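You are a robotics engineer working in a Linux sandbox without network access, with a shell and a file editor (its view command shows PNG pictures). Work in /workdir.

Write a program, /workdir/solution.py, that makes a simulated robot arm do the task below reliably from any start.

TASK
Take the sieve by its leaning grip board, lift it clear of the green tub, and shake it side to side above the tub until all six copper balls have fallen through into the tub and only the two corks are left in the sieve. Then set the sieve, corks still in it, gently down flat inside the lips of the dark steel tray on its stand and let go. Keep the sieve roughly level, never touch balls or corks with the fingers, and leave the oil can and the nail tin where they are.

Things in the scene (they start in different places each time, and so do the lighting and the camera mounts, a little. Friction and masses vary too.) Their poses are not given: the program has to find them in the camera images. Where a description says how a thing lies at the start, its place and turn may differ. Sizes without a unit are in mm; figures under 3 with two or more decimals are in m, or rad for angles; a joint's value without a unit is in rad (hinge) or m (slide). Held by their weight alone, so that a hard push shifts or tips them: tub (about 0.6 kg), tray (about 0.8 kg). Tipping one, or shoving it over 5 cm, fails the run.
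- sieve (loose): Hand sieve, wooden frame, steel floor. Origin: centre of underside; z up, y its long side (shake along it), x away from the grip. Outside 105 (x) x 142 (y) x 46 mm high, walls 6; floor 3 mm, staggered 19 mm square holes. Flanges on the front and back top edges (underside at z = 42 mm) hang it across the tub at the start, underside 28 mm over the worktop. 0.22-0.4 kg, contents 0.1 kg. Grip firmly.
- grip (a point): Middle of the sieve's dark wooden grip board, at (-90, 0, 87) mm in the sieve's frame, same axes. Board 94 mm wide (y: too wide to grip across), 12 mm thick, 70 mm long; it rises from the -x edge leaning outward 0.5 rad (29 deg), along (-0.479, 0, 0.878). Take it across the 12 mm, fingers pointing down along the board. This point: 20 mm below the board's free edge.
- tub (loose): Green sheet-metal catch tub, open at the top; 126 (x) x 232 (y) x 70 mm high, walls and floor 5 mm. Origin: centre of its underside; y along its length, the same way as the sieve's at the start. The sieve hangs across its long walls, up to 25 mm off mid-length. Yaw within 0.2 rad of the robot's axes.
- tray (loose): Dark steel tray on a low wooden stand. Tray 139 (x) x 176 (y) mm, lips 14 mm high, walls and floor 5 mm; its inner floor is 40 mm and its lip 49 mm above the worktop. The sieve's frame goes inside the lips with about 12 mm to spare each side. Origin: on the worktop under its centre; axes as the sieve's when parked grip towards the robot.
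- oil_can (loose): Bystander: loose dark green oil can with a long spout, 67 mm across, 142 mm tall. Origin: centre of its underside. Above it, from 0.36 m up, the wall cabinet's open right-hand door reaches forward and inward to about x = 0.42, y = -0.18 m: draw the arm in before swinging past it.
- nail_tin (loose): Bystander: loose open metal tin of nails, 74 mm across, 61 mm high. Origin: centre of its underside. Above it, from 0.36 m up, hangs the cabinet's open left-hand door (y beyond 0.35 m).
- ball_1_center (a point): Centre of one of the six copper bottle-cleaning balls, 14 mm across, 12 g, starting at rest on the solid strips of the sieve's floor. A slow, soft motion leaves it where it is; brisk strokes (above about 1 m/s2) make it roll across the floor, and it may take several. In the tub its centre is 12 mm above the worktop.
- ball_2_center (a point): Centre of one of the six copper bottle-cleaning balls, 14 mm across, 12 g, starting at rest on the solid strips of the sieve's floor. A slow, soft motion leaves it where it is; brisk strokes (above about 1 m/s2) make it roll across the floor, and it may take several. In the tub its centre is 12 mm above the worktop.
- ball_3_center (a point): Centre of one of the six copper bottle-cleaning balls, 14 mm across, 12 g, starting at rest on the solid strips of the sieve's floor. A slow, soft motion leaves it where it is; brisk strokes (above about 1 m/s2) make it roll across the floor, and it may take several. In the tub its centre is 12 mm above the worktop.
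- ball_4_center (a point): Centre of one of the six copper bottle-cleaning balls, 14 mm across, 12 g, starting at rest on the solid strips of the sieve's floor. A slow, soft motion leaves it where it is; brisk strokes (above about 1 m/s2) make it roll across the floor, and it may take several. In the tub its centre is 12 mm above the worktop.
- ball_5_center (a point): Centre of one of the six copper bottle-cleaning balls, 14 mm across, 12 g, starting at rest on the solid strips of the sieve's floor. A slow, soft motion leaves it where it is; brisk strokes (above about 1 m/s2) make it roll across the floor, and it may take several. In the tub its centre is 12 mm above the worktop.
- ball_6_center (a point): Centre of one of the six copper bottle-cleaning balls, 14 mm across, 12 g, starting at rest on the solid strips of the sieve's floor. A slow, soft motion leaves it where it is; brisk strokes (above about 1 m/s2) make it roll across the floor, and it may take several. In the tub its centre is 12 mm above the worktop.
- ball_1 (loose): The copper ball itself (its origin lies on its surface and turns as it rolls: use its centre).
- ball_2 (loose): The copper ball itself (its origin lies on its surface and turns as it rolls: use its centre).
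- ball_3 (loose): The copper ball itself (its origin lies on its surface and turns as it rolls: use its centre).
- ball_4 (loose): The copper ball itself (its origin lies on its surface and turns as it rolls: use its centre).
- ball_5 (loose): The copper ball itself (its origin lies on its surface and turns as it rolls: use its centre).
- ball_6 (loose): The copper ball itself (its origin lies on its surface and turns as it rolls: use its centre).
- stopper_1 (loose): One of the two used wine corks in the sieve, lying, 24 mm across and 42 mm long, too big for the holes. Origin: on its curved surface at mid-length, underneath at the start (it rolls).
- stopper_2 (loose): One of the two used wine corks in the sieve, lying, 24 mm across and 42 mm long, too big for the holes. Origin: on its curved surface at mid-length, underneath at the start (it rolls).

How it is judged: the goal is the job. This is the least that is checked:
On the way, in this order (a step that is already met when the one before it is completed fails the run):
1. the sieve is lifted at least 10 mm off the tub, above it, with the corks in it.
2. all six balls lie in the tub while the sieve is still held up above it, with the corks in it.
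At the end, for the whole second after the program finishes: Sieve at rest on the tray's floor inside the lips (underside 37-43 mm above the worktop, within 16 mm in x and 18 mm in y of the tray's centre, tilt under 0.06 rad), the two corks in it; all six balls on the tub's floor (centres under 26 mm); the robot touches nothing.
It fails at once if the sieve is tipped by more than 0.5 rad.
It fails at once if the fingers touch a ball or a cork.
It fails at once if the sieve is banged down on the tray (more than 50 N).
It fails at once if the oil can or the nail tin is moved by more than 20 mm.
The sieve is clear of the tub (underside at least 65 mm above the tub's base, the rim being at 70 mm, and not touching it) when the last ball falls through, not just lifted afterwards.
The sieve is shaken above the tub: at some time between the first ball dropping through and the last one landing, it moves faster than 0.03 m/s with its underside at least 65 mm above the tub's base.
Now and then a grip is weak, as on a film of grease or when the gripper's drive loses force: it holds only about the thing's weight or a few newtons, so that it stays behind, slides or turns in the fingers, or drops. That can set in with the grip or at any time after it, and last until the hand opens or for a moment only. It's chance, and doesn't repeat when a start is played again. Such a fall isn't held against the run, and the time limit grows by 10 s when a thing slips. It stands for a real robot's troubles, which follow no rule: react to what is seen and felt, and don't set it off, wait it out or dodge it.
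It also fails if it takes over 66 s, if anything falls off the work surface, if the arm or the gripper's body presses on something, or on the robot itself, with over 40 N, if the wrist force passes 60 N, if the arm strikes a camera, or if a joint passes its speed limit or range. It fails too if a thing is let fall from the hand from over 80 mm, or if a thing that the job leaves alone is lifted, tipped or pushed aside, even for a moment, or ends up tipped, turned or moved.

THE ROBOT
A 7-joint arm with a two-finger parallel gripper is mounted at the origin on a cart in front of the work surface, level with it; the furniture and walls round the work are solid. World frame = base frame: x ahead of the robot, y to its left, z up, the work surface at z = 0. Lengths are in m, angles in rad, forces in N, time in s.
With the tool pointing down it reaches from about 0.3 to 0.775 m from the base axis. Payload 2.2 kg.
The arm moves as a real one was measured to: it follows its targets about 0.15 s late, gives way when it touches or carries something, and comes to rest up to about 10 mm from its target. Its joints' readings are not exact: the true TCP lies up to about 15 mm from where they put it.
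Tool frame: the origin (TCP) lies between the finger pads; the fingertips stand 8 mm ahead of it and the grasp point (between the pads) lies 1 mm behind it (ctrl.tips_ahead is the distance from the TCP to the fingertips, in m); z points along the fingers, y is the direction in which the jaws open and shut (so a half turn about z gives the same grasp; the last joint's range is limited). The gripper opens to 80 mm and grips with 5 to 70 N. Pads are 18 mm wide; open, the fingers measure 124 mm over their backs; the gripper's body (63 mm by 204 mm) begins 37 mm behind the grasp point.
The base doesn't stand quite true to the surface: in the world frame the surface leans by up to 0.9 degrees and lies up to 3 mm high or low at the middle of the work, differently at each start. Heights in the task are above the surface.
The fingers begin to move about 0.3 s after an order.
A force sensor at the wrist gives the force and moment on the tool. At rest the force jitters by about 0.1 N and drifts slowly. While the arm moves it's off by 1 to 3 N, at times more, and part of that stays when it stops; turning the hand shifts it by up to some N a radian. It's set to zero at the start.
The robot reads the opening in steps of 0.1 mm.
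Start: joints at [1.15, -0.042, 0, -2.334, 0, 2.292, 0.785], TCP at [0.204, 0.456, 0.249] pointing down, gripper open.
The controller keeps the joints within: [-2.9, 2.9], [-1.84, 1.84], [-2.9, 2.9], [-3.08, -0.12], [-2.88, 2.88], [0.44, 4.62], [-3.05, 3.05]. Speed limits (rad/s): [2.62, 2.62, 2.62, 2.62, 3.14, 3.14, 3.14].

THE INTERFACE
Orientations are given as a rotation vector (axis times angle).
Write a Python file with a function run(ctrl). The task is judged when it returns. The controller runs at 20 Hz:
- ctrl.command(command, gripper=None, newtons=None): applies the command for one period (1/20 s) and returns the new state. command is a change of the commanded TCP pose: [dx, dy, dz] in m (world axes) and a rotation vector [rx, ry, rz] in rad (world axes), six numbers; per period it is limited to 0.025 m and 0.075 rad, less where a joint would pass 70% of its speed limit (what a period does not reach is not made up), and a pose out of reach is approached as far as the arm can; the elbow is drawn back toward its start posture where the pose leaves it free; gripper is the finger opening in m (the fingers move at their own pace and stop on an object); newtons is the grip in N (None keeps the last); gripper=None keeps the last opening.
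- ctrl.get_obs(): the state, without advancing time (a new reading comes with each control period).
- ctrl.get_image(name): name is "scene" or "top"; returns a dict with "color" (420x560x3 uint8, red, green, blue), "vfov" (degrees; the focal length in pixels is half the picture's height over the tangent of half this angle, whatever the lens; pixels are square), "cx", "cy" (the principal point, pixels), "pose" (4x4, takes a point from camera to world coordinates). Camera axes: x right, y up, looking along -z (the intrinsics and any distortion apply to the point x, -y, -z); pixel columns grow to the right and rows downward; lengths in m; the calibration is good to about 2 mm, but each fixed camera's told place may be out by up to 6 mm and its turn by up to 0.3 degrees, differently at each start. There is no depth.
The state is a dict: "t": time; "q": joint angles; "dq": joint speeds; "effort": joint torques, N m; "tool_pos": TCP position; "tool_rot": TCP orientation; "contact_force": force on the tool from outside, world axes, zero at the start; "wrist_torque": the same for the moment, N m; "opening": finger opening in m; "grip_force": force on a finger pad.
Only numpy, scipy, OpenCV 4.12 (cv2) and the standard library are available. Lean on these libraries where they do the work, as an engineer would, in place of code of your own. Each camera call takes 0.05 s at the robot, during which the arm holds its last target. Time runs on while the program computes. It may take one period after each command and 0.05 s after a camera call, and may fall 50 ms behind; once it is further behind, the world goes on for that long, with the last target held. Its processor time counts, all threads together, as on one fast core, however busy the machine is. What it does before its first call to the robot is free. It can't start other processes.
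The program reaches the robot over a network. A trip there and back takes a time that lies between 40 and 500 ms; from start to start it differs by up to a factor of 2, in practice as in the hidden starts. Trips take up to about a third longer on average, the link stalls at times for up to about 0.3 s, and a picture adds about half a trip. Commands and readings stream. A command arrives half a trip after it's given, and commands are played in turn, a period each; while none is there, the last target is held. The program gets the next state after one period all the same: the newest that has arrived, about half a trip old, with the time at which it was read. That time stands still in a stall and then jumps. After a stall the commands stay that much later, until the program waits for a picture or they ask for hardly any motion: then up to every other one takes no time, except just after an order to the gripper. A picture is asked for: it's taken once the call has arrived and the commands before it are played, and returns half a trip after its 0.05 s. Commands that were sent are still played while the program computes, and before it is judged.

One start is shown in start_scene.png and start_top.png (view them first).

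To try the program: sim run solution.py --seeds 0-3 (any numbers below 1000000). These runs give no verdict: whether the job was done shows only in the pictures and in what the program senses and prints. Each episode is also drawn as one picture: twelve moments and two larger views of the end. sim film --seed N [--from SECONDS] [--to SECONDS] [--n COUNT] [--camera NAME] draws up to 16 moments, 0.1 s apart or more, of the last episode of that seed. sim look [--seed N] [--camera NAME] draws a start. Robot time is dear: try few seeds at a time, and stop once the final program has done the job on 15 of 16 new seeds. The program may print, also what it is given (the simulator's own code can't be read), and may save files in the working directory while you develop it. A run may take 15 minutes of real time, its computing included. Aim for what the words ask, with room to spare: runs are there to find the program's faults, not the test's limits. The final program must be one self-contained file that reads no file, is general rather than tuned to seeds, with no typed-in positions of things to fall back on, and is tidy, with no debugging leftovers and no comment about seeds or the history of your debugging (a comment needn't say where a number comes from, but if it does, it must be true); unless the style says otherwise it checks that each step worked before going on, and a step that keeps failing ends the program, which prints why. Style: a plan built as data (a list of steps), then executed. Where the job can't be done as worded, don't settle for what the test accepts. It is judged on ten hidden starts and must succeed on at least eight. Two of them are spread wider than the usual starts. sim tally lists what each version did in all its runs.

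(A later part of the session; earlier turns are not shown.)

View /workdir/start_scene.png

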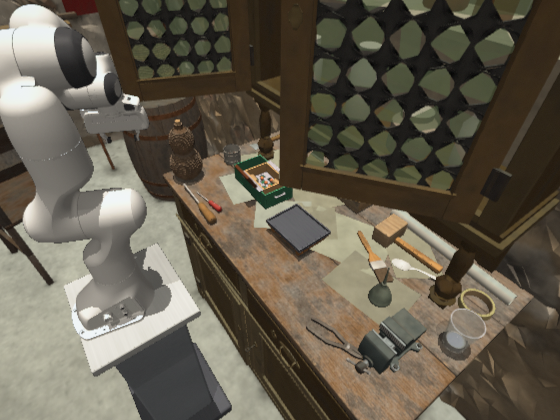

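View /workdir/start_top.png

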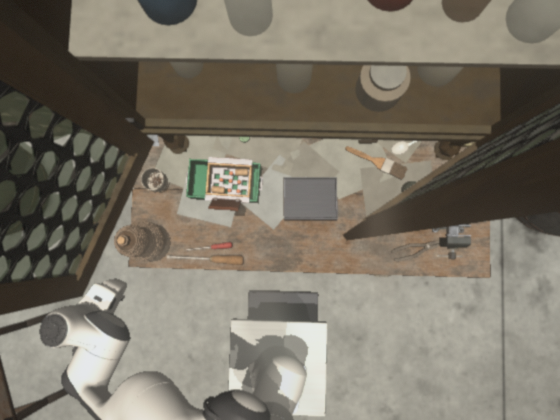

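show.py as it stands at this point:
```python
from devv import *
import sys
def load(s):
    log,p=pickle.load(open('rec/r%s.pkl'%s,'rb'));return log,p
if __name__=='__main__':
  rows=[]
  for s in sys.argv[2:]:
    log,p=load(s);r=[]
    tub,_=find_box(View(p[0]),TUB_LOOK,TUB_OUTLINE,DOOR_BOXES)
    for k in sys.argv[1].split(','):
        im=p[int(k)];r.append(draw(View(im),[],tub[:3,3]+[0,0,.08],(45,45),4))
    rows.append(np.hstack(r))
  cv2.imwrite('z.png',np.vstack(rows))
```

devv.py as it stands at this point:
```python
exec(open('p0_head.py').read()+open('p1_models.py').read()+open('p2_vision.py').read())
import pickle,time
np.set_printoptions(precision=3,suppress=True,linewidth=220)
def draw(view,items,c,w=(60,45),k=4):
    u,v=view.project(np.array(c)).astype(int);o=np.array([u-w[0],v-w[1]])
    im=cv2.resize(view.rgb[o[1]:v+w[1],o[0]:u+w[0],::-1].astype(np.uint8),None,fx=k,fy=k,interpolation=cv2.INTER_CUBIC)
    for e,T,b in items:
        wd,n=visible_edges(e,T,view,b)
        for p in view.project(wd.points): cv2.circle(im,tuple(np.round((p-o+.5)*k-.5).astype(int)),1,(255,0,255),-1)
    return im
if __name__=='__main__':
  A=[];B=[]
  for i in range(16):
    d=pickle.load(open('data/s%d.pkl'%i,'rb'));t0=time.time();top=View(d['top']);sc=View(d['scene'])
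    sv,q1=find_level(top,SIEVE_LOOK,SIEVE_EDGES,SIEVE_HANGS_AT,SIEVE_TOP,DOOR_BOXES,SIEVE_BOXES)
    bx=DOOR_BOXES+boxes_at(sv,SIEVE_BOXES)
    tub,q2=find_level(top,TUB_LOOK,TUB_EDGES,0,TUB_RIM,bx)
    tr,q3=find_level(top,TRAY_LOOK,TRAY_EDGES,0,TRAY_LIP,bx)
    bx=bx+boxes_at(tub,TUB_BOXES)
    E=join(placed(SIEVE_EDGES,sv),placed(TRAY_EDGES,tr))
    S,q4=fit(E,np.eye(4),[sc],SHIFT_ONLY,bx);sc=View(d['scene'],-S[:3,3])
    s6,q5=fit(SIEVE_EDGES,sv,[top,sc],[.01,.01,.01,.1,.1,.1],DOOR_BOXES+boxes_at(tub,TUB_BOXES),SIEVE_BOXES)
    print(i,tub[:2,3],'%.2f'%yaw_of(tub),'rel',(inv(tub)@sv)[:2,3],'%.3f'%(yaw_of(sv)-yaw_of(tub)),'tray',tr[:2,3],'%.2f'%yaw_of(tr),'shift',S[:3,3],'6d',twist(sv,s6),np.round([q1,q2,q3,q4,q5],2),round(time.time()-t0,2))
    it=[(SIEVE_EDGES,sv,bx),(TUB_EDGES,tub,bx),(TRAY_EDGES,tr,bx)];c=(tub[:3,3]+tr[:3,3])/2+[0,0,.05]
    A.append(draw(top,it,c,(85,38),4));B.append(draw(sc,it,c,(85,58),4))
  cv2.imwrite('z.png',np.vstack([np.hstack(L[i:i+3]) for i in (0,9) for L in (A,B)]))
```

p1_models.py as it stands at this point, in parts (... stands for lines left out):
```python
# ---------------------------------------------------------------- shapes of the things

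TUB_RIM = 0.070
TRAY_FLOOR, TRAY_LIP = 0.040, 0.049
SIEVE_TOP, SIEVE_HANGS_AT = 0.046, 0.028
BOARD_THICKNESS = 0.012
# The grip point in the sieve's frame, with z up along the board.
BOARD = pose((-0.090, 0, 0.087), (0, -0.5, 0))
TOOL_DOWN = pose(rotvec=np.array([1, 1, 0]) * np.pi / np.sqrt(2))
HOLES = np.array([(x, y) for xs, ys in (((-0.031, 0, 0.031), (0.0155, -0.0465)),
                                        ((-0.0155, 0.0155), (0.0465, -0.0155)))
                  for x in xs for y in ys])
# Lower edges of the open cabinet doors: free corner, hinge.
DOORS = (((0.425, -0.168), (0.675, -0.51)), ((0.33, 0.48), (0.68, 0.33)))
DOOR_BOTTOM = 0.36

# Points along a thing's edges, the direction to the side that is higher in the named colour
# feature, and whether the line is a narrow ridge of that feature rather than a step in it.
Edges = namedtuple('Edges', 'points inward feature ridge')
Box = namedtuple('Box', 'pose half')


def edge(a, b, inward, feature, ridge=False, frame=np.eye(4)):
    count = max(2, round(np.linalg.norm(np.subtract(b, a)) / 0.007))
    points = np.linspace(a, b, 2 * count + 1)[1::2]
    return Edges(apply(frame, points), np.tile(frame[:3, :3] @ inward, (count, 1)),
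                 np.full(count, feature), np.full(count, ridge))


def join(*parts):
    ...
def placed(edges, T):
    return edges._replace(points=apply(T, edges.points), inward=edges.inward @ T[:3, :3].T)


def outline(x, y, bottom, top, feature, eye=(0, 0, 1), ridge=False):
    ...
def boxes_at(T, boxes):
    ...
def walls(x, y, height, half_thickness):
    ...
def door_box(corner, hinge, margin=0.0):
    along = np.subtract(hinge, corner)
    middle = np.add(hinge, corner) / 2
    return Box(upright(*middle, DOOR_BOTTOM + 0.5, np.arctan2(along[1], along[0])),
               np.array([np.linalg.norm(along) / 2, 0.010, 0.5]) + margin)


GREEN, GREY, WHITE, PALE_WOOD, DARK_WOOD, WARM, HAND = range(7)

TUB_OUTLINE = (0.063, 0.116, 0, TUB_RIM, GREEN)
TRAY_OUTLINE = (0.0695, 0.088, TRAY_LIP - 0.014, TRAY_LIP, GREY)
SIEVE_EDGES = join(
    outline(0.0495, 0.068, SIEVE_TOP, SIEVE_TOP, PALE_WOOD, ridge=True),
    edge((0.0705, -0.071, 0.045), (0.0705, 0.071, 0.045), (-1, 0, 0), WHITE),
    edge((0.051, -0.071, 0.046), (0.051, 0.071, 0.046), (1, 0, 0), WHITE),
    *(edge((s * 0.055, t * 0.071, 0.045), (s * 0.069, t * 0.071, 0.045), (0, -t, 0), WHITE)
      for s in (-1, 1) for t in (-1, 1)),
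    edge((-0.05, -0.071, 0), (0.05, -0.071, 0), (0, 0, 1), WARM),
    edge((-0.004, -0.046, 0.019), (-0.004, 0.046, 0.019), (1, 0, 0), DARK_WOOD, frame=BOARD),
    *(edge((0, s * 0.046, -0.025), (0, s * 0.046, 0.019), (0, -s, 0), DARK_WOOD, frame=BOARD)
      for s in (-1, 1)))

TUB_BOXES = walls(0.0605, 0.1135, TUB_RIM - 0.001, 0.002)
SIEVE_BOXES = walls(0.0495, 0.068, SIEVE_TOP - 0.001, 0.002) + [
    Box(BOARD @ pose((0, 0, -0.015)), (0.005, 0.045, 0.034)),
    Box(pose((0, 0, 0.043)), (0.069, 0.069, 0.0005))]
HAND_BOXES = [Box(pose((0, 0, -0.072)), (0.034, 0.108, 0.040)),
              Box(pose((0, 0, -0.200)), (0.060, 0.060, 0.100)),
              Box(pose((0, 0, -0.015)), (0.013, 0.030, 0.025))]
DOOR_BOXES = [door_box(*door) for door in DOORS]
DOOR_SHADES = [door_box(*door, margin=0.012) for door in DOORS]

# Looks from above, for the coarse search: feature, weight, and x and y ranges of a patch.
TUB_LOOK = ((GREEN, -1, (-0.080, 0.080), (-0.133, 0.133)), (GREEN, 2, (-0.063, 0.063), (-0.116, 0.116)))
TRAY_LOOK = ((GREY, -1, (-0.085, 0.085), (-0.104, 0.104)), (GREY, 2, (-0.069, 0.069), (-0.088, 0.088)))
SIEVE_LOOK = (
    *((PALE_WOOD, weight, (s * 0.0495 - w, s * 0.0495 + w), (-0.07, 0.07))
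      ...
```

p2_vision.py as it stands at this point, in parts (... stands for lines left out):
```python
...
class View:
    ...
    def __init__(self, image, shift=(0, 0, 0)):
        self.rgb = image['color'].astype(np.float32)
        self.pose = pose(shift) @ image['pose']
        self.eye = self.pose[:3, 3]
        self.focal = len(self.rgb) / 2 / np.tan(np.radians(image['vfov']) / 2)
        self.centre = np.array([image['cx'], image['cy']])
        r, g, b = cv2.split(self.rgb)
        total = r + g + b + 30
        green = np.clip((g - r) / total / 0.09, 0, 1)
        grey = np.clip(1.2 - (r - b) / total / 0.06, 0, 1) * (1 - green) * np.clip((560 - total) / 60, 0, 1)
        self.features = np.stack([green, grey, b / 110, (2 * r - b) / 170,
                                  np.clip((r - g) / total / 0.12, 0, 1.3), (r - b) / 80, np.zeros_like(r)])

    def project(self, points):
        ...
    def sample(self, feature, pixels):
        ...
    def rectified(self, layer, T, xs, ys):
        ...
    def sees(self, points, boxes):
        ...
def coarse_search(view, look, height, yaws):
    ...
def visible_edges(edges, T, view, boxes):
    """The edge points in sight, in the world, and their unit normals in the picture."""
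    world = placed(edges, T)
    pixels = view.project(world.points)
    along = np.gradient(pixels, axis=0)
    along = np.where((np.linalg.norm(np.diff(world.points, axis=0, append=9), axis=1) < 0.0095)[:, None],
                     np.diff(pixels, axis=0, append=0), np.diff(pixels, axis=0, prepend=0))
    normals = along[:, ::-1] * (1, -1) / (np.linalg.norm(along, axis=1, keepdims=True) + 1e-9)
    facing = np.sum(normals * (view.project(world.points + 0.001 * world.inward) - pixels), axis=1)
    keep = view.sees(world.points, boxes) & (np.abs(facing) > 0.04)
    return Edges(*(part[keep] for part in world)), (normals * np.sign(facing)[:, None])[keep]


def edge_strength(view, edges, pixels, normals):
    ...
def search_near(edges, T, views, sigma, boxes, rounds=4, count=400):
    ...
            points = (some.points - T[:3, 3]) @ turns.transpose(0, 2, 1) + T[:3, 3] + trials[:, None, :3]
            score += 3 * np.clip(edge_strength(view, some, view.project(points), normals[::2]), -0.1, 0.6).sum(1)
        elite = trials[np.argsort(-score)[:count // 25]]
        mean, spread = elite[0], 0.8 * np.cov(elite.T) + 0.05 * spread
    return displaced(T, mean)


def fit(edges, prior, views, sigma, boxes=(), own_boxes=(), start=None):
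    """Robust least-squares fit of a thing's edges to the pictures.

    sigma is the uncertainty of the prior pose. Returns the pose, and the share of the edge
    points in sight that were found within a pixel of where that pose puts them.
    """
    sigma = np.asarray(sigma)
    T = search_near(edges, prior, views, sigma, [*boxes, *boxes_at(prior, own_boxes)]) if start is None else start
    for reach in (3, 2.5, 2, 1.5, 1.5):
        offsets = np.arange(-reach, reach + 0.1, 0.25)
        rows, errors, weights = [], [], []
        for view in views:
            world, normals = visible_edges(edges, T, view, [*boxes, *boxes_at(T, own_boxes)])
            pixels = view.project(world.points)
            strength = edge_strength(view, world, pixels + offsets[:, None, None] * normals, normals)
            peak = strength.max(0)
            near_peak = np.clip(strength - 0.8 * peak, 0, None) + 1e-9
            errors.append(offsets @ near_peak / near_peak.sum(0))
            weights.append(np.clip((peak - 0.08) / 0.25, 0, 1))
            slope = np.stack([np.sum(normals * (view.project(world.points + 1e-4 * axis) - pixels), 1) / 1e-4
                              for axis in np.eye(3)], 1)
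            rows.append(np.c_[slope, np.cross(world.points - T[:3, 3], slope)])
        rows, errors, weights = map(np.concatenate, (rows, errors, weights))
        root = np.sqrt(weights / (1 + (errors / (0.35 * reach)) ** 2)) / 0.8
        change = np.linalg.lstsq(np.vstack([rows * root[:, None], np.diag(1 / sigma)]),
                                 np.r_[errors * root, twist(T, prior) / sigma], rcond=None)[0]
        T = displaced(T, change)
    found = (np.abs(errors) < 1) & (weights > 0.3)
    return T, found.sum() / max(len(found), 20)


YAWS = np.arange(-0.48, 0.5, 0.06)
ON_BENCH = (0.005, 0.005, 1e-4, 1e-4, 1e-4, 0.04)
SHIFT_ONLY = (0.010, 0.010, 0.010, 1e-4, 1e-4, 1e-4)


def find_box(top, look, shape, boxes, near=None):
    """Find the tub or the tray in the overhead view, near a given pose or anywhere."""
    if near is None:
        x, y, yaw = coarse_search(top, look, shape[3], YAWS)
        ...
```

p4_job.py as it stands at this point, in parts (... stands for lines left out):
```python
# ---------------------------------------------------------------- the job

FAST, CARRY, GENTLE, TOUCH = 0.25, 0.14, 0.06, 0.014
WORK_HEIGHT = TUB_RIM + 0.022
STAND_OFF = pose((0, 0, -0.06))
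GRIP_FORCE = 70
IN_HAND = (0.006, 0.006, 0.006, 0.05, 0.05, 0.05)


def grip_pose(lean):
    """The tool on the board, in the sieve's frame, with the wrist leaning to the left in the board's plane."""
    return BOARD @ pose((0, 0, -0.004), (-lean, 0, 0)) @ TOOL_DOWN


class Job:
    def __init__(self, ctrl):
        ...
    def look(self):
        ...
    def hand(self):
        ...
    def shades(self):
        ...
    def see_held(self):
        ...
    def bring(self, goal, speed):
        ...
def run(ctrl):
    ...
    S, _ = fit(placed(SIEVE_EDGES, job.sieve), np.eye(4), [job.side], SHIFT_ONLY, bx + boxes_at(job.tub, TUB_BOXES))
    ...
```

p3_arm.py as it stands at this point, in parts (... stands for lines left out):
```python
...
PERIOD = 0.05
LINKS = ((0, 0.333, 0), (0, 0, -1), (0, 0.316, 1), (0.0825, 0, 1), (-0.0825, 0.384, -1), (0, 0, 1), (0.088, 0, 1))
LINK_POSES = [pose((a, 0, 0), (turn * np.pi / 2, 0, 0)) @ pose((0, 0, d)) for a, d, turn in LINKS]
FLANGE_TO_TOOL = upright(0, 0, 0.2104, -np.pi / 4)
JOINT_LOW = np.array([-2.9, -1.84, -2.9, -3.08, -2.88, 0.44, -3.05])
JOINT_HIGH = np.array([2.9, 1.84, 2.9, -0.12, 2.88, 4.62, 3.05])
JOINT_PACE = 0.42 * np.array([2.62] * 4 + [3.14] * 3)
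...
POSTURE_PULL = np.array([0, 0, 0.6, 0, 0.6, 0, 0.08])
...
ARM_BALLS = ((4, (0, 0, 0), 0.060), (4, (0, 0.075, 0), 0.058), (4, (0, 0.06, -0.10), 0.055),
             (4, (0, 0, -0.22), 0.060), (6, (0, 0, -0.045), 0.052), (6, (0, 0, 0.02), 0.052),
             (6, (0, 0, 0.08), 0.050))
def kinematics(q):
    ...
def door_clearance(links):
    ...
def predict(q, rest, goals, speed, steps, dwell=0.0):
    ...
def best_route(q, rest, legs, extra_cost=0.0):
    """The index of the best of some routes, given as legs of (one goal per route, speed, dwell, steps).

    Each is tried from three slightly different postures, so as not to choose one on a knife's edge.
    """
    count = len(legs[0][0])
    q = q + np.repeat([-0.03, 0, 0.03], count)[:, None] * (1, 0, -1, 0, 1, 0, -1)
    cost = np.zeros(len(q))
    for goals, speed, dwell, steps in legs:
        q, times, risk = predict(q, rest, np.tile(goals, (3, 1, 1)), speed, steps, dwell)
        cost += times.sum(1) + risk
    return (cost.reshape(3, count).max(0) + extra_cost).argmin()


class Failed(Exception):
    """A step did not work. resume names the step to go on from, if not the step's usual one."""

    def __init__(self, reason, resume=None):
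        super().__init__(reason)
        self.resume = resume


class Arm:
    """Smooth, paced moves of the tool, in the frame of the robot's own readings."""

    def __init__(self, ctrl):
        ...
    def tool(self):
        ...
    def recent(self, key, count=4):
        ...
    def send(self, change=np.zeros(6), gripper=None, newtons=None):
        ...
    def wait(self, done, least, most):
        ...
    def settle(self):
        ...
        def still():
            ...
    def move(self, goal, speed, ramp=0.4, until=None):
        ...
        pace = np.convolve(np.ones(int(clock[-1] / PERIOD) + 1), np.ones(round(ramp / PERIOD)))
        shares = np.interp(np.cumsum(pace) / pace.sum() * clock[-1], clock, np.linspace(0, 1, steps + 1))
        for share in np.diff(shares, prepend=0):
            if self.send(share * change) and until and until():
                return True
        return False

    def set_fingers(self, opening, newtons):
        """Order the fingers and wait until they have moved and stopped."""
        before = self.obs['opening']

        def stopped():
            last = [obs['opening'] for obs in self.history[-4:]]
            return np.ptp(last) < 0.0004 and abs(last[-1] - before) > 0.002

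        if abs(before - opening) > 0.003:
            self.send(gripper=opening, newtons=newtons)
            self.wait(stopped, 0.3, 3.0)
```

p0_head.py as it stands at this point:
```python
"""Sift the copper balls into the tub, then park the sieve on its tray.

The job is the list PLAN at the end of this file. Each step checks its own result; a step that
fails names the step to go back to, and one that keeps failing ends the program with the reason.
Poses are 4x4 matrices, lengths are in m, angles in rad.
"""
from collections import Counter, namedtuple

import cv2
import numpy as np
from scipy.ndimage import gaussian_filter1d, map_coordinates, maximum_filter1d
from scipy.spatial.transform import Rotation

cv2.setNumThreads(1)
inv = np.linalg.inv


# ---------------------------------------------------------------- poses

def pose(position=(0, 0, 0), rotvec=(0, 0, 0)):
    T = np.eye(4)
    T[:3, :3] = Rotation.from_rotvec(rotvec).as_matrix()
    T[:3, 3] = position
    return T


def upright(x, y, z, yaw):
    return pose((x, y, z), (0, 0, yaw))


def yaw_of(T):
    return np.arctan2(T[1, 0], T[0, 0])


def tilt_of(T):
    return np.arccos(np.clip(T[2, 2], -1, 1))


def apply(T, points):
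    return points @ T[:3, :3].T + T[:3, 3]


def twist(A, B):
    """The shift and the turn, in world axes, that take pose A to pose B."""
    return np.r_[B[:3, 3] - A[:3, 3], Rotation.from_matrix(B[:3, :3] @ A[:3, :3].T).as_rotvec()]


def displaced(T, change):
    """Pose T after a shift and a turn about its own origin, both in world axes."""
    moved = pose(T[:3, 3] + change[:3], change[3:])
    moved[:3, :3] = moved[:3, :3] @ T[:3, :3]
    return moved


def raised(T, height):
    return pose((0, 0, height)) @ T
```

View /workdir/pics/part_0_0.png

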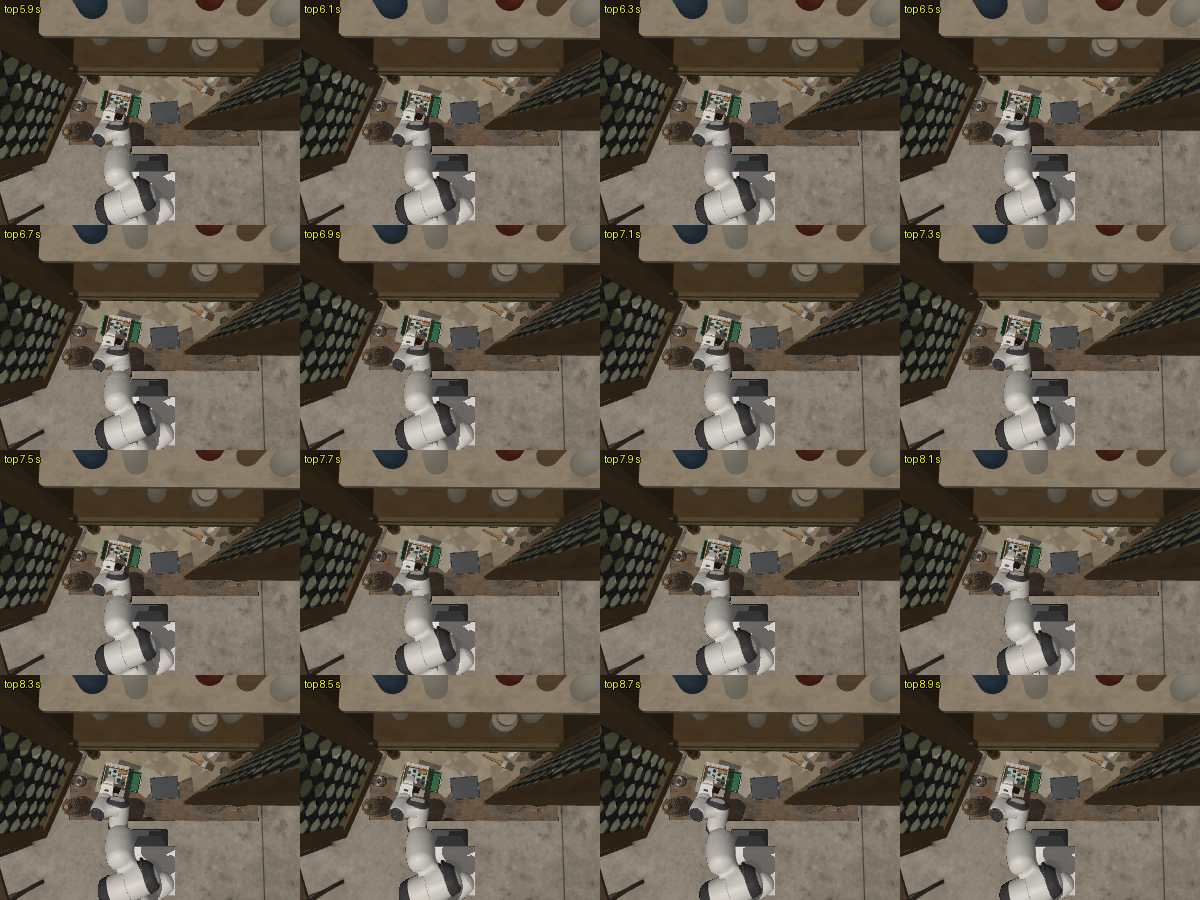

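```bash
cd /workdir; python3 - <<'E'
s=open('p1_models.py').read()
s=s.replace('''
TUB_BOXES =''','''# The lower outline of the hand's body on its right side, a plain patch of that side, and the dark
# button on the front of the wrist, all in the tool's frame.
HAND_EDGES = join(edge((-0.018, -0.085, -0.040), (-0.018, 0.085, -0.040), (0, 0, -1), HAND))
HAND_PATCH = np.array([(-0.02, y, -0.054) for y in np.linspace(-0.07, 0.03, 7)])
WRIST_BUTTON = np.array([0, 0.062, -0.138])

TUB_BOXES =''')
open('p1_models.py','w').write(s)
s=open('p2_vision.py').read()
s+='''def find_hand(top, side, tool):
    """The shift from where the joints put the tool to where the cameras see it, or None.

    The wrist's button fixes it across the overhead view, the hand's lower edge along that view.
    """
    button = tool @ pose(WRIST_BUTTON)
    button[:3, :3] = np.eye(3)
    grid = np.arange(-0.04, 0.0405, 0.001)
    grey = top.rectified(top.rgb.mean(2), button, grid, grid)
    filled = cv2.morphologyEx(grey, cv2.MORPH_CLOSE, np.ones((19, 19)))
    dark = cv2.GaussianBlur((filled - grey) * (filled > 0.85 * grey.max()), (0, 0), 3)
    dark *= np.hypot(*np.meshgrid(grid, grid)) < 0.028
    if dark.max() < 30:
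        return None
    _, labels = cv2.connectedComponents(np.uint8(dark > dark.max() / 2))
    i, j = np.nonzero(labels == labels.flat[dark.argmax()])
    across = np.array([grid[i].mean(), grid[j].mean(), 0])

    ray = (top.eye - button[:3, 3]) / (top.eye - button[:3, 3])[2]
    seen = pose(across) @ tool
    u, v = np.round(side.project(apply(seen, HAND_PATCH))).astype(int).T
    side.features[HAND] = np.exp(-np.square((side.rgb - np.median(side.rgb[v, u], axis=0)) / 45).sum(2))
    edges, normals = visible_edges(HAND_EDGES, seen, side, DOOR_SHADES)
    heights = np.arange(-0.016, 0.0161, 0.0005)
    strength = edge_strength(side, edges, side.project(edges.points + heights[:, None, None] * ray), normals)
    strength = strength.sum(1) / max(len(normals), 5)
    if strength.max() < 0.25:
        return None
    return across + ray * heights[strength > 0.8 * strength.max()].mean()


'''
open('p2_vision.py','w').write(s)
E
cat > calh2.py <<'E'
from show import *
for s,sh in ((9,[-.011,0,.003]),(6,[.002,.006,.002]),(0,[-.004,0,.006])):
    log,p=load(s);tub,_=find_box(View(p[0]),TUB_LOOK,TUB_OUTLINE,DOOR_BOXES)
    for k in (2,4,8,10,16,18,22):
        T=pose(p[k]['obs']['tool_pos'],p[k]['obs']['tool_rot']);V=[View(p[k]),View(p[k+1],-np.array(sh))]
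        o=find_hand(*V,T);out=''
        if 8<=k<=18 and o is not None:
            sv,m=fit(SIEVE_EDGES,T@inv(BOARD@pose((0,0,-.004),(-{9:.194,6:.14,0:0}[s],0,0))@TOOL_DOWN),V,[.006]*3+[.05]*3,DOOR_SHADES+boxes_at(T,HAND_BOXES),SIEVE_BOXES)
            out=(inv(sv@BOARD)@pose(o)@T)[:3,3]*1e3
        print(s,k,None if o is None else (o@T[:3,:3]*1e3).round(1),out)
E
python3 calh2.py
```

```text
9 2 [ 3.3 -0.9  2.9] 
9 4 [ 2.7 -1.6  2.1] 
9 8 [ 2.7 -0.9  0.7] [-1.691  4.48  -4.889]
9 10 [ 2.9 -1.2  0.8] [-2.014  4.69  -5.18 ]
9 16 [1.1 0.2 1.7] [-3.86   6.527 -8.139]
9 18 [ 1.4 -0.3  2.4] [-4.294  7.008 -8.993]
9 22 [ 1.6 -0.   2. ] 
6 2 [ 0.3 -8.7  3.3] 
6 4 [ 0.7 -8.3  1.6] 
6 8 [ 0.2 -8.7  2.9] [-2.6    0.96  -6.817]
6 10 [ 0.8 -9.1  3.8] [-2.852  1.336 -7.655]
6 16 [-1.2 -6.2  1.7] [-1.558  0.157 -4.188]
6 18 [ 0.  -5.3  0.4] [-3.526 -0.428 -4.84 ]
6 22 [ 0.3 -4.4 -0.6] 
0 2 [ 3.4 -6.4  7. ] 
0 4 [ 3.6 -7.1  7.8] 
0 8 [ 3.5 -6.3  7.1] [ -2.731   3.251 -10.357]
0 10 [ 3.5 -6.4  7.2] [ -2.533   2.631 -10.33 ]
0 16 [ 0.7 -4.2  5.4] [-4.411  0.42  -9.351]
0 18 [ 0.2 -4.2  4.5] [-4.116  0.642 -9.51 ]
0 22 [-0.2 -3.6  3.4]
```

```bash
cd /workdir; python3 - <<'E'
s=open('p1_models.py').read()
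s=s.replace("join(edge((-0.018, -0.085, -0.040), (-0.018, 0.085, -0.040), (0, 0, -1), HAND))","edge((-0.018, -0.085, -0.038), (-0.018, 0.085, -0.038), (0, 0, -1), HAND)").replace("[0, 0.062, -0.138]","[0, 0.0595, -0.139]")
s=s.replace("    Box(pose((0, 0, 0.043)), (0.069, 0.069, 0.0005))]","    *(Box(pose((s * 0.061, 0, 0.0435)), (0.008, 0.069, 0.002)) for s in (-1, 1))]")
s=s.replace('''HAND_BOXES = [Box(pose((0, 0, -0.072)), (0.034, 0.108, 0.040)),
              Box(pose((0, 0, -0.200)), (0.060, 0.060, 0.100)),''','''HAND_BOXES = [Box(pose((0, 0, -0.072)), (0.028, 0.104, 0.038)),
              Box(pose((0, 0.045, -0.135)), (0.034, 0.042, 0.028)),
              Box(pose((0, 0, -0.200)), (0.055, 0.055, 0.100)),''')
s=s.replace("BOARD_THICKNESS = 0.012\n","SIEVE_CORNERS = np.array([(x, y, 0) for x in (-0.0525, 0.0525) for y in (-0.071, 0.071)])\nBOARD_THICKNESS = 0.012\nBALLS = 6\n")
open('p1_models.py','w').write(s)
s=open('p2_vision.py').read()
s=s.replace('''        self.features = np.stack([green, grey, b / 110, (2 * r - b) / 170,
                                  np.clip((r - g) / total / 0.12, 0, 1.3), (r - b) / 80, np.zeros_like(r)])''','''        self.features = np.stack([green, grey, b / 110, (2 * r - b) / 170, np.clip(self.redness / 0.12, 0, 1.3),
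                                  (r - b) / 80, np.zeros_like(r)])''').replace("        green = np.clip((g - r) / total / 0.09, 0, 1)","        self.redness = (r - g) / total\n        green = np.clip(-self.redness / 0.09, 0, 1)")
s=s.replace('''    along = np.gradient(pixels, axis=0)
    along = np.where((np.linalg.norm(np.diff(world.points, axis=0, append=9), axis=1) < 0.0095)[:, None],
                     np.diff(pixels, axis=0, append=0), np.diff(pixels, axis=0, prepend=0))
''','''    along = view.project(world.points + 0.001 * world.along) - pixels
''')
s=s.replace('''def find_hand(''','''def find_fallen_sieve(top, side, boxes):
    """Find the sieve however it has come to rest: level or tipped, on the tub, the tray or the bench."""
    x, y, yaw = coarse_search(top, SIEVE_LOOK, TUB_RIM + 0.015, np.arange(-0.9, 0.91, 0.06))
    ray = np.array([x, y, TUB_RIM + 0.015]) - top.eye
    guesses = [(z, 0, 0) for z in (0, SIEVE_HANGS_AT, 0.05, TUB_RIM)]
    guesses += [(z, roll, pitch) for z in (0.025, 0.052) for roll, pitch in ((0.3, 0), (-0.3, 0), (0, 0.3), (0, -0.3))]
    fits = []
    for z, roll, pitch in guesses:
        rim = top.eye + ray * (z + SIEVE_TOP - top.eye[2]) / ray[2]
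        guess = upright(*rim, yaw) @ pose(rotvec=(roll, pitch, 0)) @ pose((0, 0, -SIEVE_TOP))
        fits.append(fit(SIEVE_EDGES, guess, [top, side], FALLEN, boxes, SIEVE_BOXES))
    best, _ = max(fits, key=lambda found: found[1])
    return fit(SIEVE_EDGES, best, [top, side], IN_HAND, boxes, SIEVE_BOXES)


def find_copper(top, plane, half, least, boxes):
    """Ball-sized spots redder than least, in a rectangle of a plane; their places in that plane."""
    xs, ys = (np.arange(-h, h + 1e-6, 0.001) for h in half)
    redness = cv2.GaussianBlur(top.rectified(top.redness, plane, xs, ys), (0, 0), 1.5)
    spots = []
    while redness.max() > least:
        i, j = np.unravel_index(redness.argmax(), redness.shape)
        cv2.circle(redness, (int(j), int(i)), 10, -1, cv2.FILLED)
        spots.append((xs[i], ys[j], 0))
    spots = np.reshape(spots, (-1, 3))
    return spots[top.sees(apply(plane, spots), boxes), :2]


def balls_in_tub(top, tub, boxes):
    return len(find_copper(top, tub @ pose((0, 0, 0.014)), (0.054, 0.107), 0.03, boxes))


def balls_in_sieve(top, sieve, boxes):
    """Copper that shows in a hole lies in the tub below and is left out."""
    spots = find_copper(top, sieve @ pose((0, 0, 0.010)), (0.041, 0.060), 0.13, boxes)
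    return int(np.sum(np.abs(spots[:, None] - HOLES).max(2).min(1) > 0.008))


def find_hand(''')
s=s.replace("SHIFT_ONLY =","IN_HAND = (0.006, 0.006, 0.006, 0.05, 0.05, 0.05)\nFALLEN = (0.008, 0.008, 0.010, 0.12, 0.12, 0.08)\nSHIFT_ONLY =")
s=s.replace(", own_boxes=(), start=None):",", own_boxes=()):").replace(" if start is None else start","")
open('p2_vision.py','w').write(s)
s=open('p1_models.py').read()
s=s.replace("'points inward feature ridge'","'points along inward feature ridge'")
s=s.replace('''# Points along a thing's edges, the direction to the side that is higher in the named colour
# feature, and whether the line is a narrow ridge of that feature rather than a step in it.''','''# Points on a thing's edges, the edge's direction, the direction to the side that is higher in the
# named colour feature, and whether the line is a narrow ridge of that feature rather than a step.''')
s=s.replace('''    count = max(2, round(np.linalg.norm(np.subtract(b, a)) / 0.007))
    points = np.linspace(a, b, 2 * count + 1)[1::2]
    return Edges(apply(frame, points), np.tile(frame[:3, :3] @ inward, (count, 1)),
                 np.full(count, feature), np.full(count, ridge))
''','''    length = np.linalg.norm(np.subtract(b, a))
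    count = max(2, round(length / 0.007))
    points = np.linspace(a, b, 2 * count + 1)[1::2]
    return placed(Edges(points, np.tile(np.subtract(b, a) / length, (count, 1)), np.tile(inward, (count, 1)),
                        np.full(count, feature), np.full(count, ridge)), frame)
''').replace("edges._replace(points=apply(T, edges.points), inward=edges.inward @ T[:3, :3].T)","edges._replace(points=apply(T, edges.points), along=edges.along @ T[:3, :3].T,\n                          inward=edges.inward @ T[:3, :3].T)")
open('p1_models.py','w').write(s)
s=open('p3_arm.py').read()
s=s.replace('''    """A step did not work. resume names the step to go on from, if not the step's usual one."""

    def __init__(self, reason, resume=None):
        super().__init__(reason)
        self.resume = resume
''','''    """A step did not work."""
''')
s=s.replace('''    def set_fingers(self, opening, newtons):
        """Order the fingers and wait until they have moved and stopped."""
        before = self.obs['opening']

        def stopped():
            last = [obs['opening'] for obs in self.history[-4:]]
            return np.ptp(last) < 0.0004 and abs(last[-1] - before) > 0.002

        if abs(before - opening) > 0.003:
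            self.send(gripper=opening, newtons=newtons)
            self.wait(stopped, 0.3, 3.0)
''','''    def open(self, opening):
        self.send(gripper=opening, newtons=20)
        if not self.wait(lambda: self.obs['opening'] > opening - 0.003, 0.1, 2.5):
            raise Failed('the fingers did not open')

    def close_on(self, thickness, newtons):
        """Close fast to near the thickness, creep the rest so as not to jolt the thing, then squeeze."""
        near = thickness + 0.012
        self.send(gripper=near, newtons=10)
        self.wait(lambda: self.obs['opening'] < near + 0.02, 0.1, 2.0)
        for opening in np.arange(near, thickness - 0.003, -0.0005):
            self.send(gripper=opening)
        self.send(gripper=0.0, newtons=newtons)
        self.wait(lambda: self.recent('grip_force', 2) > 0.8 * newtons, 0.3, 1.2)
''')
open('p3_arm.py','w').write(s)
E
cat > p4_job.py <<'E'
# ---------------------------------------------------------------- the job

FAST, CARRY, GENTLE, TOUCH = 0.25, 0.14, 0.05, 0.014     # tool speeds, m/s
WORK_HEIGHT = TUB_RIM + 0.021                            # of the sieve's underside, to shake and carry
STAND_OFF = pose((0, 0, -0.06))                          # back along the fingers, clear of the board
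GRIP_FORCE = 70
LEAST_LOAD = 0.2                                         # N m at the wrist; the lightest sieve gives about twice that
GOOD_MATCH = 0.65
# Bouts of shaking, taken in turn: strokes per second, amplitude along the tub, amplitude across it.
BOUTS = ((1.5, 0.023, 0.0), (1.8, 0.023, 0.0), (1.8, 0.022, 0.004))
MOST_BOUTS = 8
ROUTES = 80


def grip_pose(lean):
    """The tool on the board, in the sieve's frame, its wrist leaning left within the board's plane."""
    return BOARD @ pose((0, 0, -0.004), (-lean, 0, 0)) @ TOOL_DOWN


def misfit(T, goal):
    """How far a pose is from a goal: across the bench, in height, and in angle."""
    error = twist(goal, T)
    return np.array([np.abs(error[:2] @ goal[:2, :2]).max(), abs(error[2]), np.linalg.norm(error[3:])])


class Job:
    """What is known of the scene, and the steps. Things' poses are as the overhead camera sees them."""

    def __init__(self, ctrl):
        self.ctrl = ctrl
        self.arm = Arm(ctrl)
        self.rng = np.random.default_rng(0)
        self.top = self.side = None             # the latest pictures
        self.side_shift = np.zeros(3)           # brings the side camera into line with the overhead one
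        self.hand_shift = np.zeros(3)           # the same for the joints' reading of the tool
        self.tub = self.tray = self.sieve = None
        self.grip = None                        # the tool in the sieve's frame, as planned
        self.in_hand = None                     # the sieve in the tool's frame, as last seen
        self.empty_moment = 0.0
        self.bouts = self.clean_looks = 0
        self.at_bench = self.sifted = self.sifted_twice = False

    # ---- seeing and feeling

    def look(self):
        self.top = View(self.ctrl.get_image('top'))
        self.side = View(self.ctrl.get_image('scene'), self.side_shift)
        self.arm.send()

    def hand_shades(self):
        return DOOR_SHADES + boxes_at(pose(self.hand_shift) @ self.arm.tool, HAND_BOXES)

    def shades_on_bench(self):
        return self.hand_shades() + boxes_at(self.sieve, SIEVE_BOXES)

    def shades_on_sieve(self):
        return self.hand_shades() + boxes_at(self.tub, TUB_BOXES)

    def see_sieve(self, near):
        self.look()
        sieve, match = fit(SIEVE_EDGES, near, [self.top, self.side], IN_HAND, self.shades_on_sieve(), SIEVE_BOXES)
        if match < GOOD_MATCH:
            raise Failed('the sieve is not where it should be')
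        self.sieve = sieve

    def see_held_sieve(self):
        self.see_sieve(self.arm.tool @ self.in_hand)
        self.in_hand = inv(self.arm.tool) @ self.sieve

    def see_tub_again(self):
        tub, match = find_box(self.top, TUB_LOOK, TUB_OUTLINE, self.shades_on_bench(), self.tub)
        if match > GOOD_MATCH:
            self.tub = tub

    def see_tray_again(self):
        tray, match = find_box(self.top, TRAY_LOOK, TRAY_OUTLINE, self.shades_on_bench(), self.tray)
        if match > GOOD_MATCH:
            self.tray = tray

    def moment(self, count=4):
        """The wrist's moment about the level axis across the hand, which the sieve's weight adds to."""
        return self.arm.recent('wrist_torque', count) @ np.cross((0, 0, 1), self.arm.tool[:3, 1]) / np.cos(0.5)

    def carries_weight(self, count=4):
        return self.moment(count) - self.empty_moment > LEAST_LOAD

    def pinches_board(self):
        return (abs(self.arm.recent('opening', 2) - BOARD_THICKNESS) < 0.002
                and self.arm.recent('grip_force', 2) > GRIP_FORCE / 2)

    def watch_force(self):
        if np.linalg.norm(self.arm.recent('contact_force', 2)) > 25:
            raise Failed('the hand ran into something')

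    def watch_grip(self):
        self.watch_force()
        if not self.pinches_board():
            raise Failed('the fingers lost their grip on the board')

    def watch_load(self):
        self.watch_grip()
        if not self.carries_weight(12):
            raise Failed("the sieve's weight has left the hand")

    def parked(self):
        across, height, _ = misfit(self.sieve, raised(self.tray, TRAY_FLOOR))
        return across < 0.013 and height < 0.009 and tilt_of(self.sieve) < 0.06

    # ---- moving the held sieve

    def detours(self, start, goal):
        """Poses to pass through between two of the sieve's; each leaves the arm in a different posture."""
        middle = displaced(start, twist(start, goal) / 2)
        changes = self.rng.uniform((-0.04, 0, 0, 0, 0, -0.3), (0.02, 0, 0, 0, 0, 0.3), (ROUTES, 6))
        return np.array([displaced(middle, change) for change in changes])

    def travel(self, goal, drop=0.0):
        """Carry the sieve to goal at working height, such that the arm can then lower it by drop."""
        arm, grip = self.arm, inv(self.in_hand)
        if misfit(self.sieve, goal)[0] > 0.1:
            vias = self.detours(self.sieve, goal) @ grip
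            ends = np.broadcast_to(goal @ grip, vias.shape)
            legs = [(vias, CARRY, 0, 16), (ends, CARRY, 1, 16), (raised(ends, -drop), GENTLE, 4, 8)]
            arm.move(vias[best_route(arm.aim_q, arm.rest, legs)], CARRY, ramp=0.5)
            arm.move(goal @ grip, CARRY, ramp=0.5)
            arm.settle()
            self.see_held_sieve()

    def line_up(self, goal, aim_for, accept):
        """Bring the sieve to goal by eye. The limits are on misfit(); the joints stick, so aim_for is not always met."""
        for _ in range(3):
            if np.all(misfit(self.sieve, goal) < aim_for):
                return
            self.arm.move(goal @ inv(self.in_hand), GENTLE, ramp=0.3)
            self.arm.settle()
            self.see_held_sieve()
        if not np.all(misfit(self.sieve, goal) < accept):
            raise Failed('the sieve cannot be lined up')

    def shake(self, centre, rate, along, across):
        """Five strokes each way. The sieve swings a little about the arm's base, which spares the wrist."""
        t = np.arange(1, round(5 / rate / PERIOD) + 1) * PERIOD
        envelope = np.clip(np.minimum(t, t[-1] - t) * rate, 0, 1)
        x_axis, y_axis, place = centre[:3, 0], centre[:3, 1], centre[:3, 3]
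        swing = np.cross(place, y_axis)[2] / (place[:2] @ place[:2])
        for size, phase in zip(envelope, 2 * np.pi * rate * t):
            x, y = size * across * np.cos(phase), size * along * np.sin(phase)
            goal = displaced(centre, np.r_[x * x_axis + y * y_axis, 0, 0, y * swing])
            self.arm.send(twist(self.arm.aim, goal @ inv(self.in_hand)))
        self.arm.settle()

    def lower_to_contact(self, most, speed):
        before = self.arm.recent('contact_force')[2]
        touched = self.arm.move(raised(self.arm.aim, -most), speed, ramp=0.2,
                                until=lambda: self.arm.recent('contact_force', 2)[2] > before + 3.5)
        self.arm.settle()
        return touched

    # ---- steps

    def survey(self):
        self.side_shift = np.zeros(3)
        self.look()
        x, y, yaw = coarse_search(self.top, SIEVE_LOOK, SIEVE_HANGS_AT + SIEVE_TOP, YAWS)
        self.sieve, sieve_match = fit(SIEVE_EDGES, upright(x, y, SIEVE_HANGS_AT, yaw), [self.top], ON_BENCH,
                                      DOOR_SHADES, SIEVE_BOXES)
        self.tub, tub_match = find_box(self.top, TUB_LOOK, TUB_OUTLINE, self.shades_on_bench())
        self.tray, tray_match = find_box(self.top, TRAY_LOOK, TRAY_OUTLINE, self.shades_on_bench())
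        as_seen, side_match = fit(placed(SIEVE_EDGES, self.sieve), np.eye(4), [self.side], SHIFT_ONLY,
                                  self.shades_on_bench() + boxes_at(self.tub, TUB_BOXES))
        for name, match in (('sieve', sieve_match), ('tub', tub_match), ('tray', tray_match),
                            ('sieve from the side', side_match)):
            if match < 0.5:
                raise Failed(f'cannot see the {name}')
        self.side_shift = -as_seen[:3, 3]

    def approach(self):
        """Choose the way in and the lean of the hand that suit the whole job, and stand off the board."""
        arm = self.arm
        leans = self.rng.uniform(-0.15, 0.35, ROUTES)
        grips = np.array([grip_pose(lean) for lean in leans])
        gates = self.rng.uniform((0.28, 0.0, 0.24, -0.6, 0.0), (0.40, 0.24, 0.27, 0.6, 0.7), (ROUTES, 5))
        vias = np.array([upright(*gate[:4]) @ pose(rotvec=(0, -gate[4], 0)) @ TOOL_DOWN for gate in gates])
        if self.at_bench:
            vias[::2] = arm.aim
        over_tray = raised(self.tray, WORK_HEIGHT)
        lifted = upright(*self.sieve[:2, 3], WORK_HEIGHT, yaw_of(self.sieve))
        legs = [(vias, FAST, 0, 20), (self.sieve @ grips @ STAND_OFF, FAST, 1, 24), (self.sieve @ grips, GENTLE, 4, 6),
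                (lifted @ grips, GENTLE, 2 if self.sifted else 10, 10),
                (self.detours(lifted, over_tray) @ grips, CARRY, 0, 16), (over_tray @ grips, CARRY, 1, 16),
                (raised(self.tray, TRAY_FLOOR) @ grips, GENTLE, 4, 6)]
        best = best_route(arm.aim_q, arm.rest, legs, 15 * leans ** 2)
        self.grip, self.at_bench = grips[best], True

        goal = pose(-self.hand_shift) @ self.sieve @ self.grip @ STAND_OFF
        arm.move(vias[best], FAST)
        arm.move(goal, FAST)
        arm.settle()
        if np.any(misfit(arm.tool, goal) > (0.012, 0.012, 0.06)):
            arm.move(goal, FAST)
            arm.settle()
        if np.any(misfit(arm.tool, goal) > (0.015, 0.015, 0.1)):
            raise Failed('the hand cannot reach the board')
        self.look()
        shift = find_hand(self.top, self.side, arm.tool)
        if shift is not None:
            self.hand_shift = shift

    def grasp(self):
        arm = self.arm
        goal = pose(-self.hand_shift) @ self.sieve @ self.grip
        before = arm.recent('contact_force')
        for _ in range(3):
            if arm.move(goal, 0.08, ramp=0.3, until=lambda: np.linalg.norm(arm.recent('contact_force', 2) - before) > 6):
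                raise Failed('the open hand struck the board')
            arm.settle()
            off = inv(goal) @ arm.tool
            if np.all(np.abs(off[:3, 3]) < (0.005, 0.002, 0.004)) and misfit(arm.tool, goal)[2] < 0.025:
                break
        self.empty_moment = self.moment()
        self.in_hand = inv(arm.tool) @ self.sieve
        arm.close_on(BOARD_THICKNESS, GRIP_FORCE)
        if not self.pinches_board():
            raise Failed('the fingers have no firm hold of the board')

    def lift(self):
        arm = self.arm
        lowest = apply(arm.tool @ self.in_hand, SIEVE_CORNERS)[:, 2].min()
        arm.move(raised(arm.aim, max(WORK_HEIGHT - lowest, 0) + 0.002), GENTLE, ramp=0.5)
        arm.settle()
        if not self.carries_weight():
            raise Failed('the sieve did not come up with the hand')
        self.see_held_sieve()
        self.see_tub_again()

    def sift(self):
        """Shake until the sieve has looked empty after two bouts running; the hand hides part of its floor."""
        centre = raised(self.tub, WORK_HEIGHT)
        while not self.sifted:
            if self.bouts >= MOST_BOUTS:
                raise Failed('copper still shows in the sieve')
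            self.travel(centre)
            self.line_up(centre, aim_for=(0.007, 0.006, 0.045), accept=(0.011, 0.009, 0.08))
            self.shake(self.sieve, *BOUTS[self.bouts % len(BOUTS)])
            self.bouts += 1
            self.see_held_sieve()
            empty = balls_in_sieve(self.top, self.sieve, self.hand_shades()) == 0
            self.clean_looks = self.clean_looks + 1 if empty else 0
            self.sifted = self.clean_looks >= 2 and self.bouts >= len(BOUTS)

    def carry(self):
        goal = raised(self.tray, WORK_HEIGHT)
        self.travel(goal, drop=WORK_HEIGHT - TRAY_FLOOR)
        self.line_up(goal, aim_for=(0.015, 0.012, 0.08), accept=(0.02, 0.015, 0.1))

    def count(self):
        """With the tub in plain view, go back for more shaking, once, if a ball is missing."""
        seen = balls_in_tub(self.top, self.tub, self.shades_on_bench())
        if seen < BALLS and not self.sifted_twice:
            self.sifted, self.sifted_twice, self.clean_looks = False, True, 0
            raise Failed(f'only {seen} balls show in the tub')

    def set_down(self):
        hover = 0.022
        self.line_up(raised(self.tray, TRAY_FLOOR + hover), aim_for=(0.004, 0.007, 0.035), accept=(0.008, 0.01, 0.06))
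        self.arm.watch = self.watch_grip
        if not self.lower_to_contact(hover + 0.025, TOUCH):
            raise Failed('the sieve did not meet the tray')
        self.see_held_sieve()
        if not self.parked():
            raise Failed("the sieve is not down inside the tray's lips")

    def let_go(self):
        arm = self.arm
        arm.open(0.05)
        arm.send(gripper=0.08)
        arm.move(arm.aim @ STAND_OFF, 0.1)
        arm.settle()

    def inspect(self):
        self.see_sieve(self.sieve)
        if not self.parked():
            raise Failed('the sieve does not lie flat in the tray')
        seen = balls_in_tub(self.top, self.tub, self.shades_on_bench())
        print(f'The sieve is on the tray; {seen} of {BALLS} balls show in the tub.')

    def take_stock(self):
        """After a slip: go on if the sieve is still held firmly, else see that it rests on something."""
        self.arm.settle()
        if self.pinches_board() and self.carries_weight():
            self.look()
            sieve, match = find_fallen_sieve(self.top, self.side, self.shades_on_sieve())
            if match > GOOD_MATCH:
                self.sieve, self.in_hand = sieve, inv(self.arm.tool) @ sieve
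                return
        if self.carries_weight():
            self.lower_to_contact(WORK_HEIGHT, 0.03)
        raise Failed('the sieve has to be taken afresh')

    def find_again(self):
        self.look()
        sieve, match = find_fallen_sieve(self.top, self.side, self.shades_on_sieve())
        if match < GOOD_MATCH:
            raise Failed('cannot find the sieve')
        self.sieve = sieve
        self.see_tub_again()
        self.see_tray_again()
        if self.sifted and self.parked():
            return 'inspect'


# A step's action may return the name of a step to go to in place of `then`.
# `watch` is checked on every new reading while the step runs.
Step = namedtuple('Step', 'name action watch then on_failure')
PLAN = [
    Step('survey', Job.survey, None, 'approach', 'survey'),
    Step('approach', Job.approach, Job.watch_force, 'grasp', 'back off'),
    Step('grasp', Job.grasp, Job.watch_force, 'lift', 'back off'),
    Step('lift', Job.lift, Job.watch_grip, 'sift', 'take stock'),
    Step('sift', Job.sift, Job.watch_load, 'carry', 'take stock'),
    Step('carry', Job.carry, Job.watch_load, 'count', 'take stock'),
    Step('count', Job.count, None, 'set down', 'sift'),
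    Step('set down', Job.set_down, Job.watch_grip, 'let go', 'lift'),
    Step('let go', Job.let_go, None, 'inspect', 'let go'),
    Step('inspect', Job.inspect, None, None, 'find again'),
    # Reached only after a failure.
    Step('take stock', Job.take_stock, None, 'lift', 'back off'),
    Step('back off', Job.let_go, None, 'find again', 'back off'),
    Step('find again', Job.find_again, None, 'approach', 'find again'),
]
MOST_FAILURES = 4


def run(ctrl):
    job = Job(ctrl)
    steps = {step.name: step for step in PLAN}
    failures = Counter()
    step = PLAN[0]
    while step:
        job.arm.watch = step.watch and partial(step.watch, job)
        try:
            following = step.action(job) or step.then
        except Failed as failure:
            print(f"{job.arm.obs['t']:.1f} s, {step.name}: {failure}")
            failures[step.name] += 1
            if failures[step.name] >= MOST_FAILURES:
                print(f'Giving up: "{step.name}" keeps failing.')
                return
            following = step.on_failure
        step = steps.get(following)
E
sed -i 's/^from collections import Counter, namedtuple/&\nfrom functools import partial/' p0_head.py
sed -i '/self.arm.watch = self.watch_grip/d' p4_job.py
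cat > trace.py <<'E'

def _wrap(step):
    def action(job):
        r = step.action(job)
        if step.name=='approach': print('   lean %.2f'%np.arcsin((inv(BOARD)@job.grip)[1,2]*-1),'hand',job.hand_shift*1e3,'q',job.arm.obs['q'])
        if step.name=='grasp': print('   off',(inv(job.sieve@job.grip)@pose(job.hand_shift)@inv(job.in_hand@inv(job.sieve)))[:3,3]*1e3,'F',job.arm.recent('contact_force'))
        if step.name in('lift','set down','inspect','find again','take stock'):
            ref=job.tray if job.sifted else job.tub
            print('   %s t=%.1f'%(step.name,job.arm.obs['t']),twist(ref,job.sieve),'load %.2f'%(job.moment()-job.empty_moment),'balls',balls_in_sieve(job.top,job.sieve,job.hand_shades()),'tcp on board',(inv(job.sieve@BOARD)@pose(job.hand_shift)@job.arm.tool)[:3,3]*1e3)
        if step.name=='sift': print('   sift t=%.1f'%job.arm.obs['t'],job.bouts,job.clean_looks,twist(job.tub,job.sieve))
        return r
    return step._replace(action=action)
PLAN=[_wrap(s) for s in PLAN]
E
cat > devb.py <<'E'
from show import *
for s,sh in ((9,[-.011,0,.003]),(6,[.002,.006,.002]),(0,[-.004,0,.006])):
    log,p=load(s);tub,m=find_box(View(p[0]),TUB_LOOK,TUB_OUTLINE,DOOR_BOXES)
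    for k in (2,6,8,10,12,14,16,22):
        T=pose(p[k]['obs']['tool_pos'],p[k]['obs']['tool_rot']);V=[View(p[k]),View(p[k+1],-np.array(sh))];b=DOOR_SHADES+boxes_at(T,HAND_BOXES)
        t0=time.time();sv,m=find_fallen_sieve(*V,b+boxes_at(tub,TUB_BOXES));dt=time.time()-t0
        pl=sv@pose((0,0,.01));sp=find_copper(V[0],pl,(.041,.06),.08,b)
        val=[float(V[0].rectified(V[0].redness,pl,np.array([x]),np.array([y]))[0,0]) for x,y in sp]
        print(s,k,sv[:3,3],round(m,2),round(dt,2),'sieve',balls_in_sieve(V[0],sv,b),np.round(val[:9],2),'tub',balls_in_tub(V[0],tub,b+boxes_at(sv,SIEVE_BOXES)))
E
OMP_NUM_THREADS=1 python3 devb.py; python3 calh2.py
```

```text
9 2 [ 0.61  -0.112  0.029] 0.95 0.71 sieve 1 [0.14 0.14 0.14 0.13] tub 15
9 6 [ 0.613 -0.115  0.087] 0.94 0.67 sieve 1 [0.14 0.14] tub 16
9 8 [ 0.611 -0.111  0.092] 0.94 0.67 sieve 1 [0.14 0.13] tub 16
9 10 [ 0.607 -0.111  0.093] 0.95 0.67 sieve 0 [] tub 19
9 12 [ 0.607 -0.111  0.094] 0.96 0.7 sieve 0 [] tub 20
9 14 [ 0.607 -0.111  0.094] 0.95 0.69 sieve 0 [] tub 16
9 16 [0.532 0.252 0.102] 0.95 0.73 sieve 0 [] tub 6
9 22 [0.527 0.252 0.041] 0.95 0.75 sieve 0 [] tub 6
6 2 [0.556 0.059 0.029] 0.98 0.62 sieve 0 [0.12 0.12 0.11 0.11 0.12 0.11] tub 18
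6 6 [0.555 0.059 0.083] 0.96 0.6 sieve 0 [0.12 0.12 0.12 0.11] tub 16
6 8 [0.556 0.086 0.092] 0.98 0.61 sieve 0 [0.12 0.12 0.1 ] tub 18
6 10 [0.557 0.082 0.092] 1.0 0.62 sieve 0 [] tub 15
6 12 [0.557 0.082 0.093] 1.0 0.64 sieve 0 [] tub 16
6 14 [0.557 0.082 0.093] 1.0 0.64 sieve 0 [] tub 25
6 16 [ 0.545 -0.165  0.095] 1.0 0.73 sieve 0 [] tub 6
6 22 [ 0.555 -0.159  0.04 ] 0.98 0.76 sieve 0 [] tub 6
0 2 [0.584 0.197 0.029] 0.97 0.73 sieve 5 [0.15 0.14 0.14 0.15 0.14 0.14] tub 22
0 6 [0.587 0.206 0.085] 0.97 0.68 sieve 1 [0.14] tub 12
0 8 [0.577 0.184 0.091] 0.96 0.63 sieve 1 [0.15] tub 15
0 10 [0.572 0.177 0.093] 0.99 0.65 sieve 0 [] tub 11
0 12 [0.573 0.177 0.093] 0.98 0.64 sieve 0 [] tub 14
0 14 [0.573 0.177 0.092] 0.98 0.61 sieve 0 [] tub 20
0 16 [ 0.526 -0.09   0.097] 0.92 0.72 sieve 0 [] tub 6
0 22 [ 0.522 -0.089  0.038] 0.95 0.73 sieve 0 [] tub 6
9 2 [2.9 3.  0.5] 
9 4 [ 2.4  2.5 -0.3] 
9 8 [ 2.4  3.1 -1.6] [ 2.495  4.579 -2.234]
9 10 [ 2.7  2.8 -1.3] [ 2.266  4.722 -2.637]
9 16 [-1.1  4.8 -1.3] [ 0.916  4.995 -4.624]
9 18 [-0.6  4.3 -0.7] [ 0.396  5.535 -5.337]
9 22 [-2.2  6.5 -3.8] 
6 2 [-0.7 -4.2  0.7] 
6 4 [-0.4 -3.8 -0.9] 
6 8 [-0.7 -4.3  0.6] [ 1.725  0.433 -4.328]
6 10 [-0.3 -4.5  1. ] [ 1.598  0.704 -4.715]
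6 16 [-1.3 -2.1 -0.7] [ 2.537  0.276 -1.761]
6 18 [-0.  -1.3 -1.6] [ 0.525  0.009 -2.777]
6 22 [ 0.3 -0.1 -2.4] 
0 2 [ 2.4 -2.   4.5] 
0 4 [ 2.8 -2.7  5.1] 
0 8 [ 2.7 -2.   4.9] [ 1.441  2.304 -8.066]
0 10 [ 2.5 -2.1  4.8] [ 1.701  1.703 -7.849]
0 16 [ 1.  -0.3  3.8] [-0.266  0.578 -7.421]
0 18 [ 0.3 -0.3  2.7] [ 0.107  0.805 -7.274]
0 22 [0.1 0.3 1.9]
```

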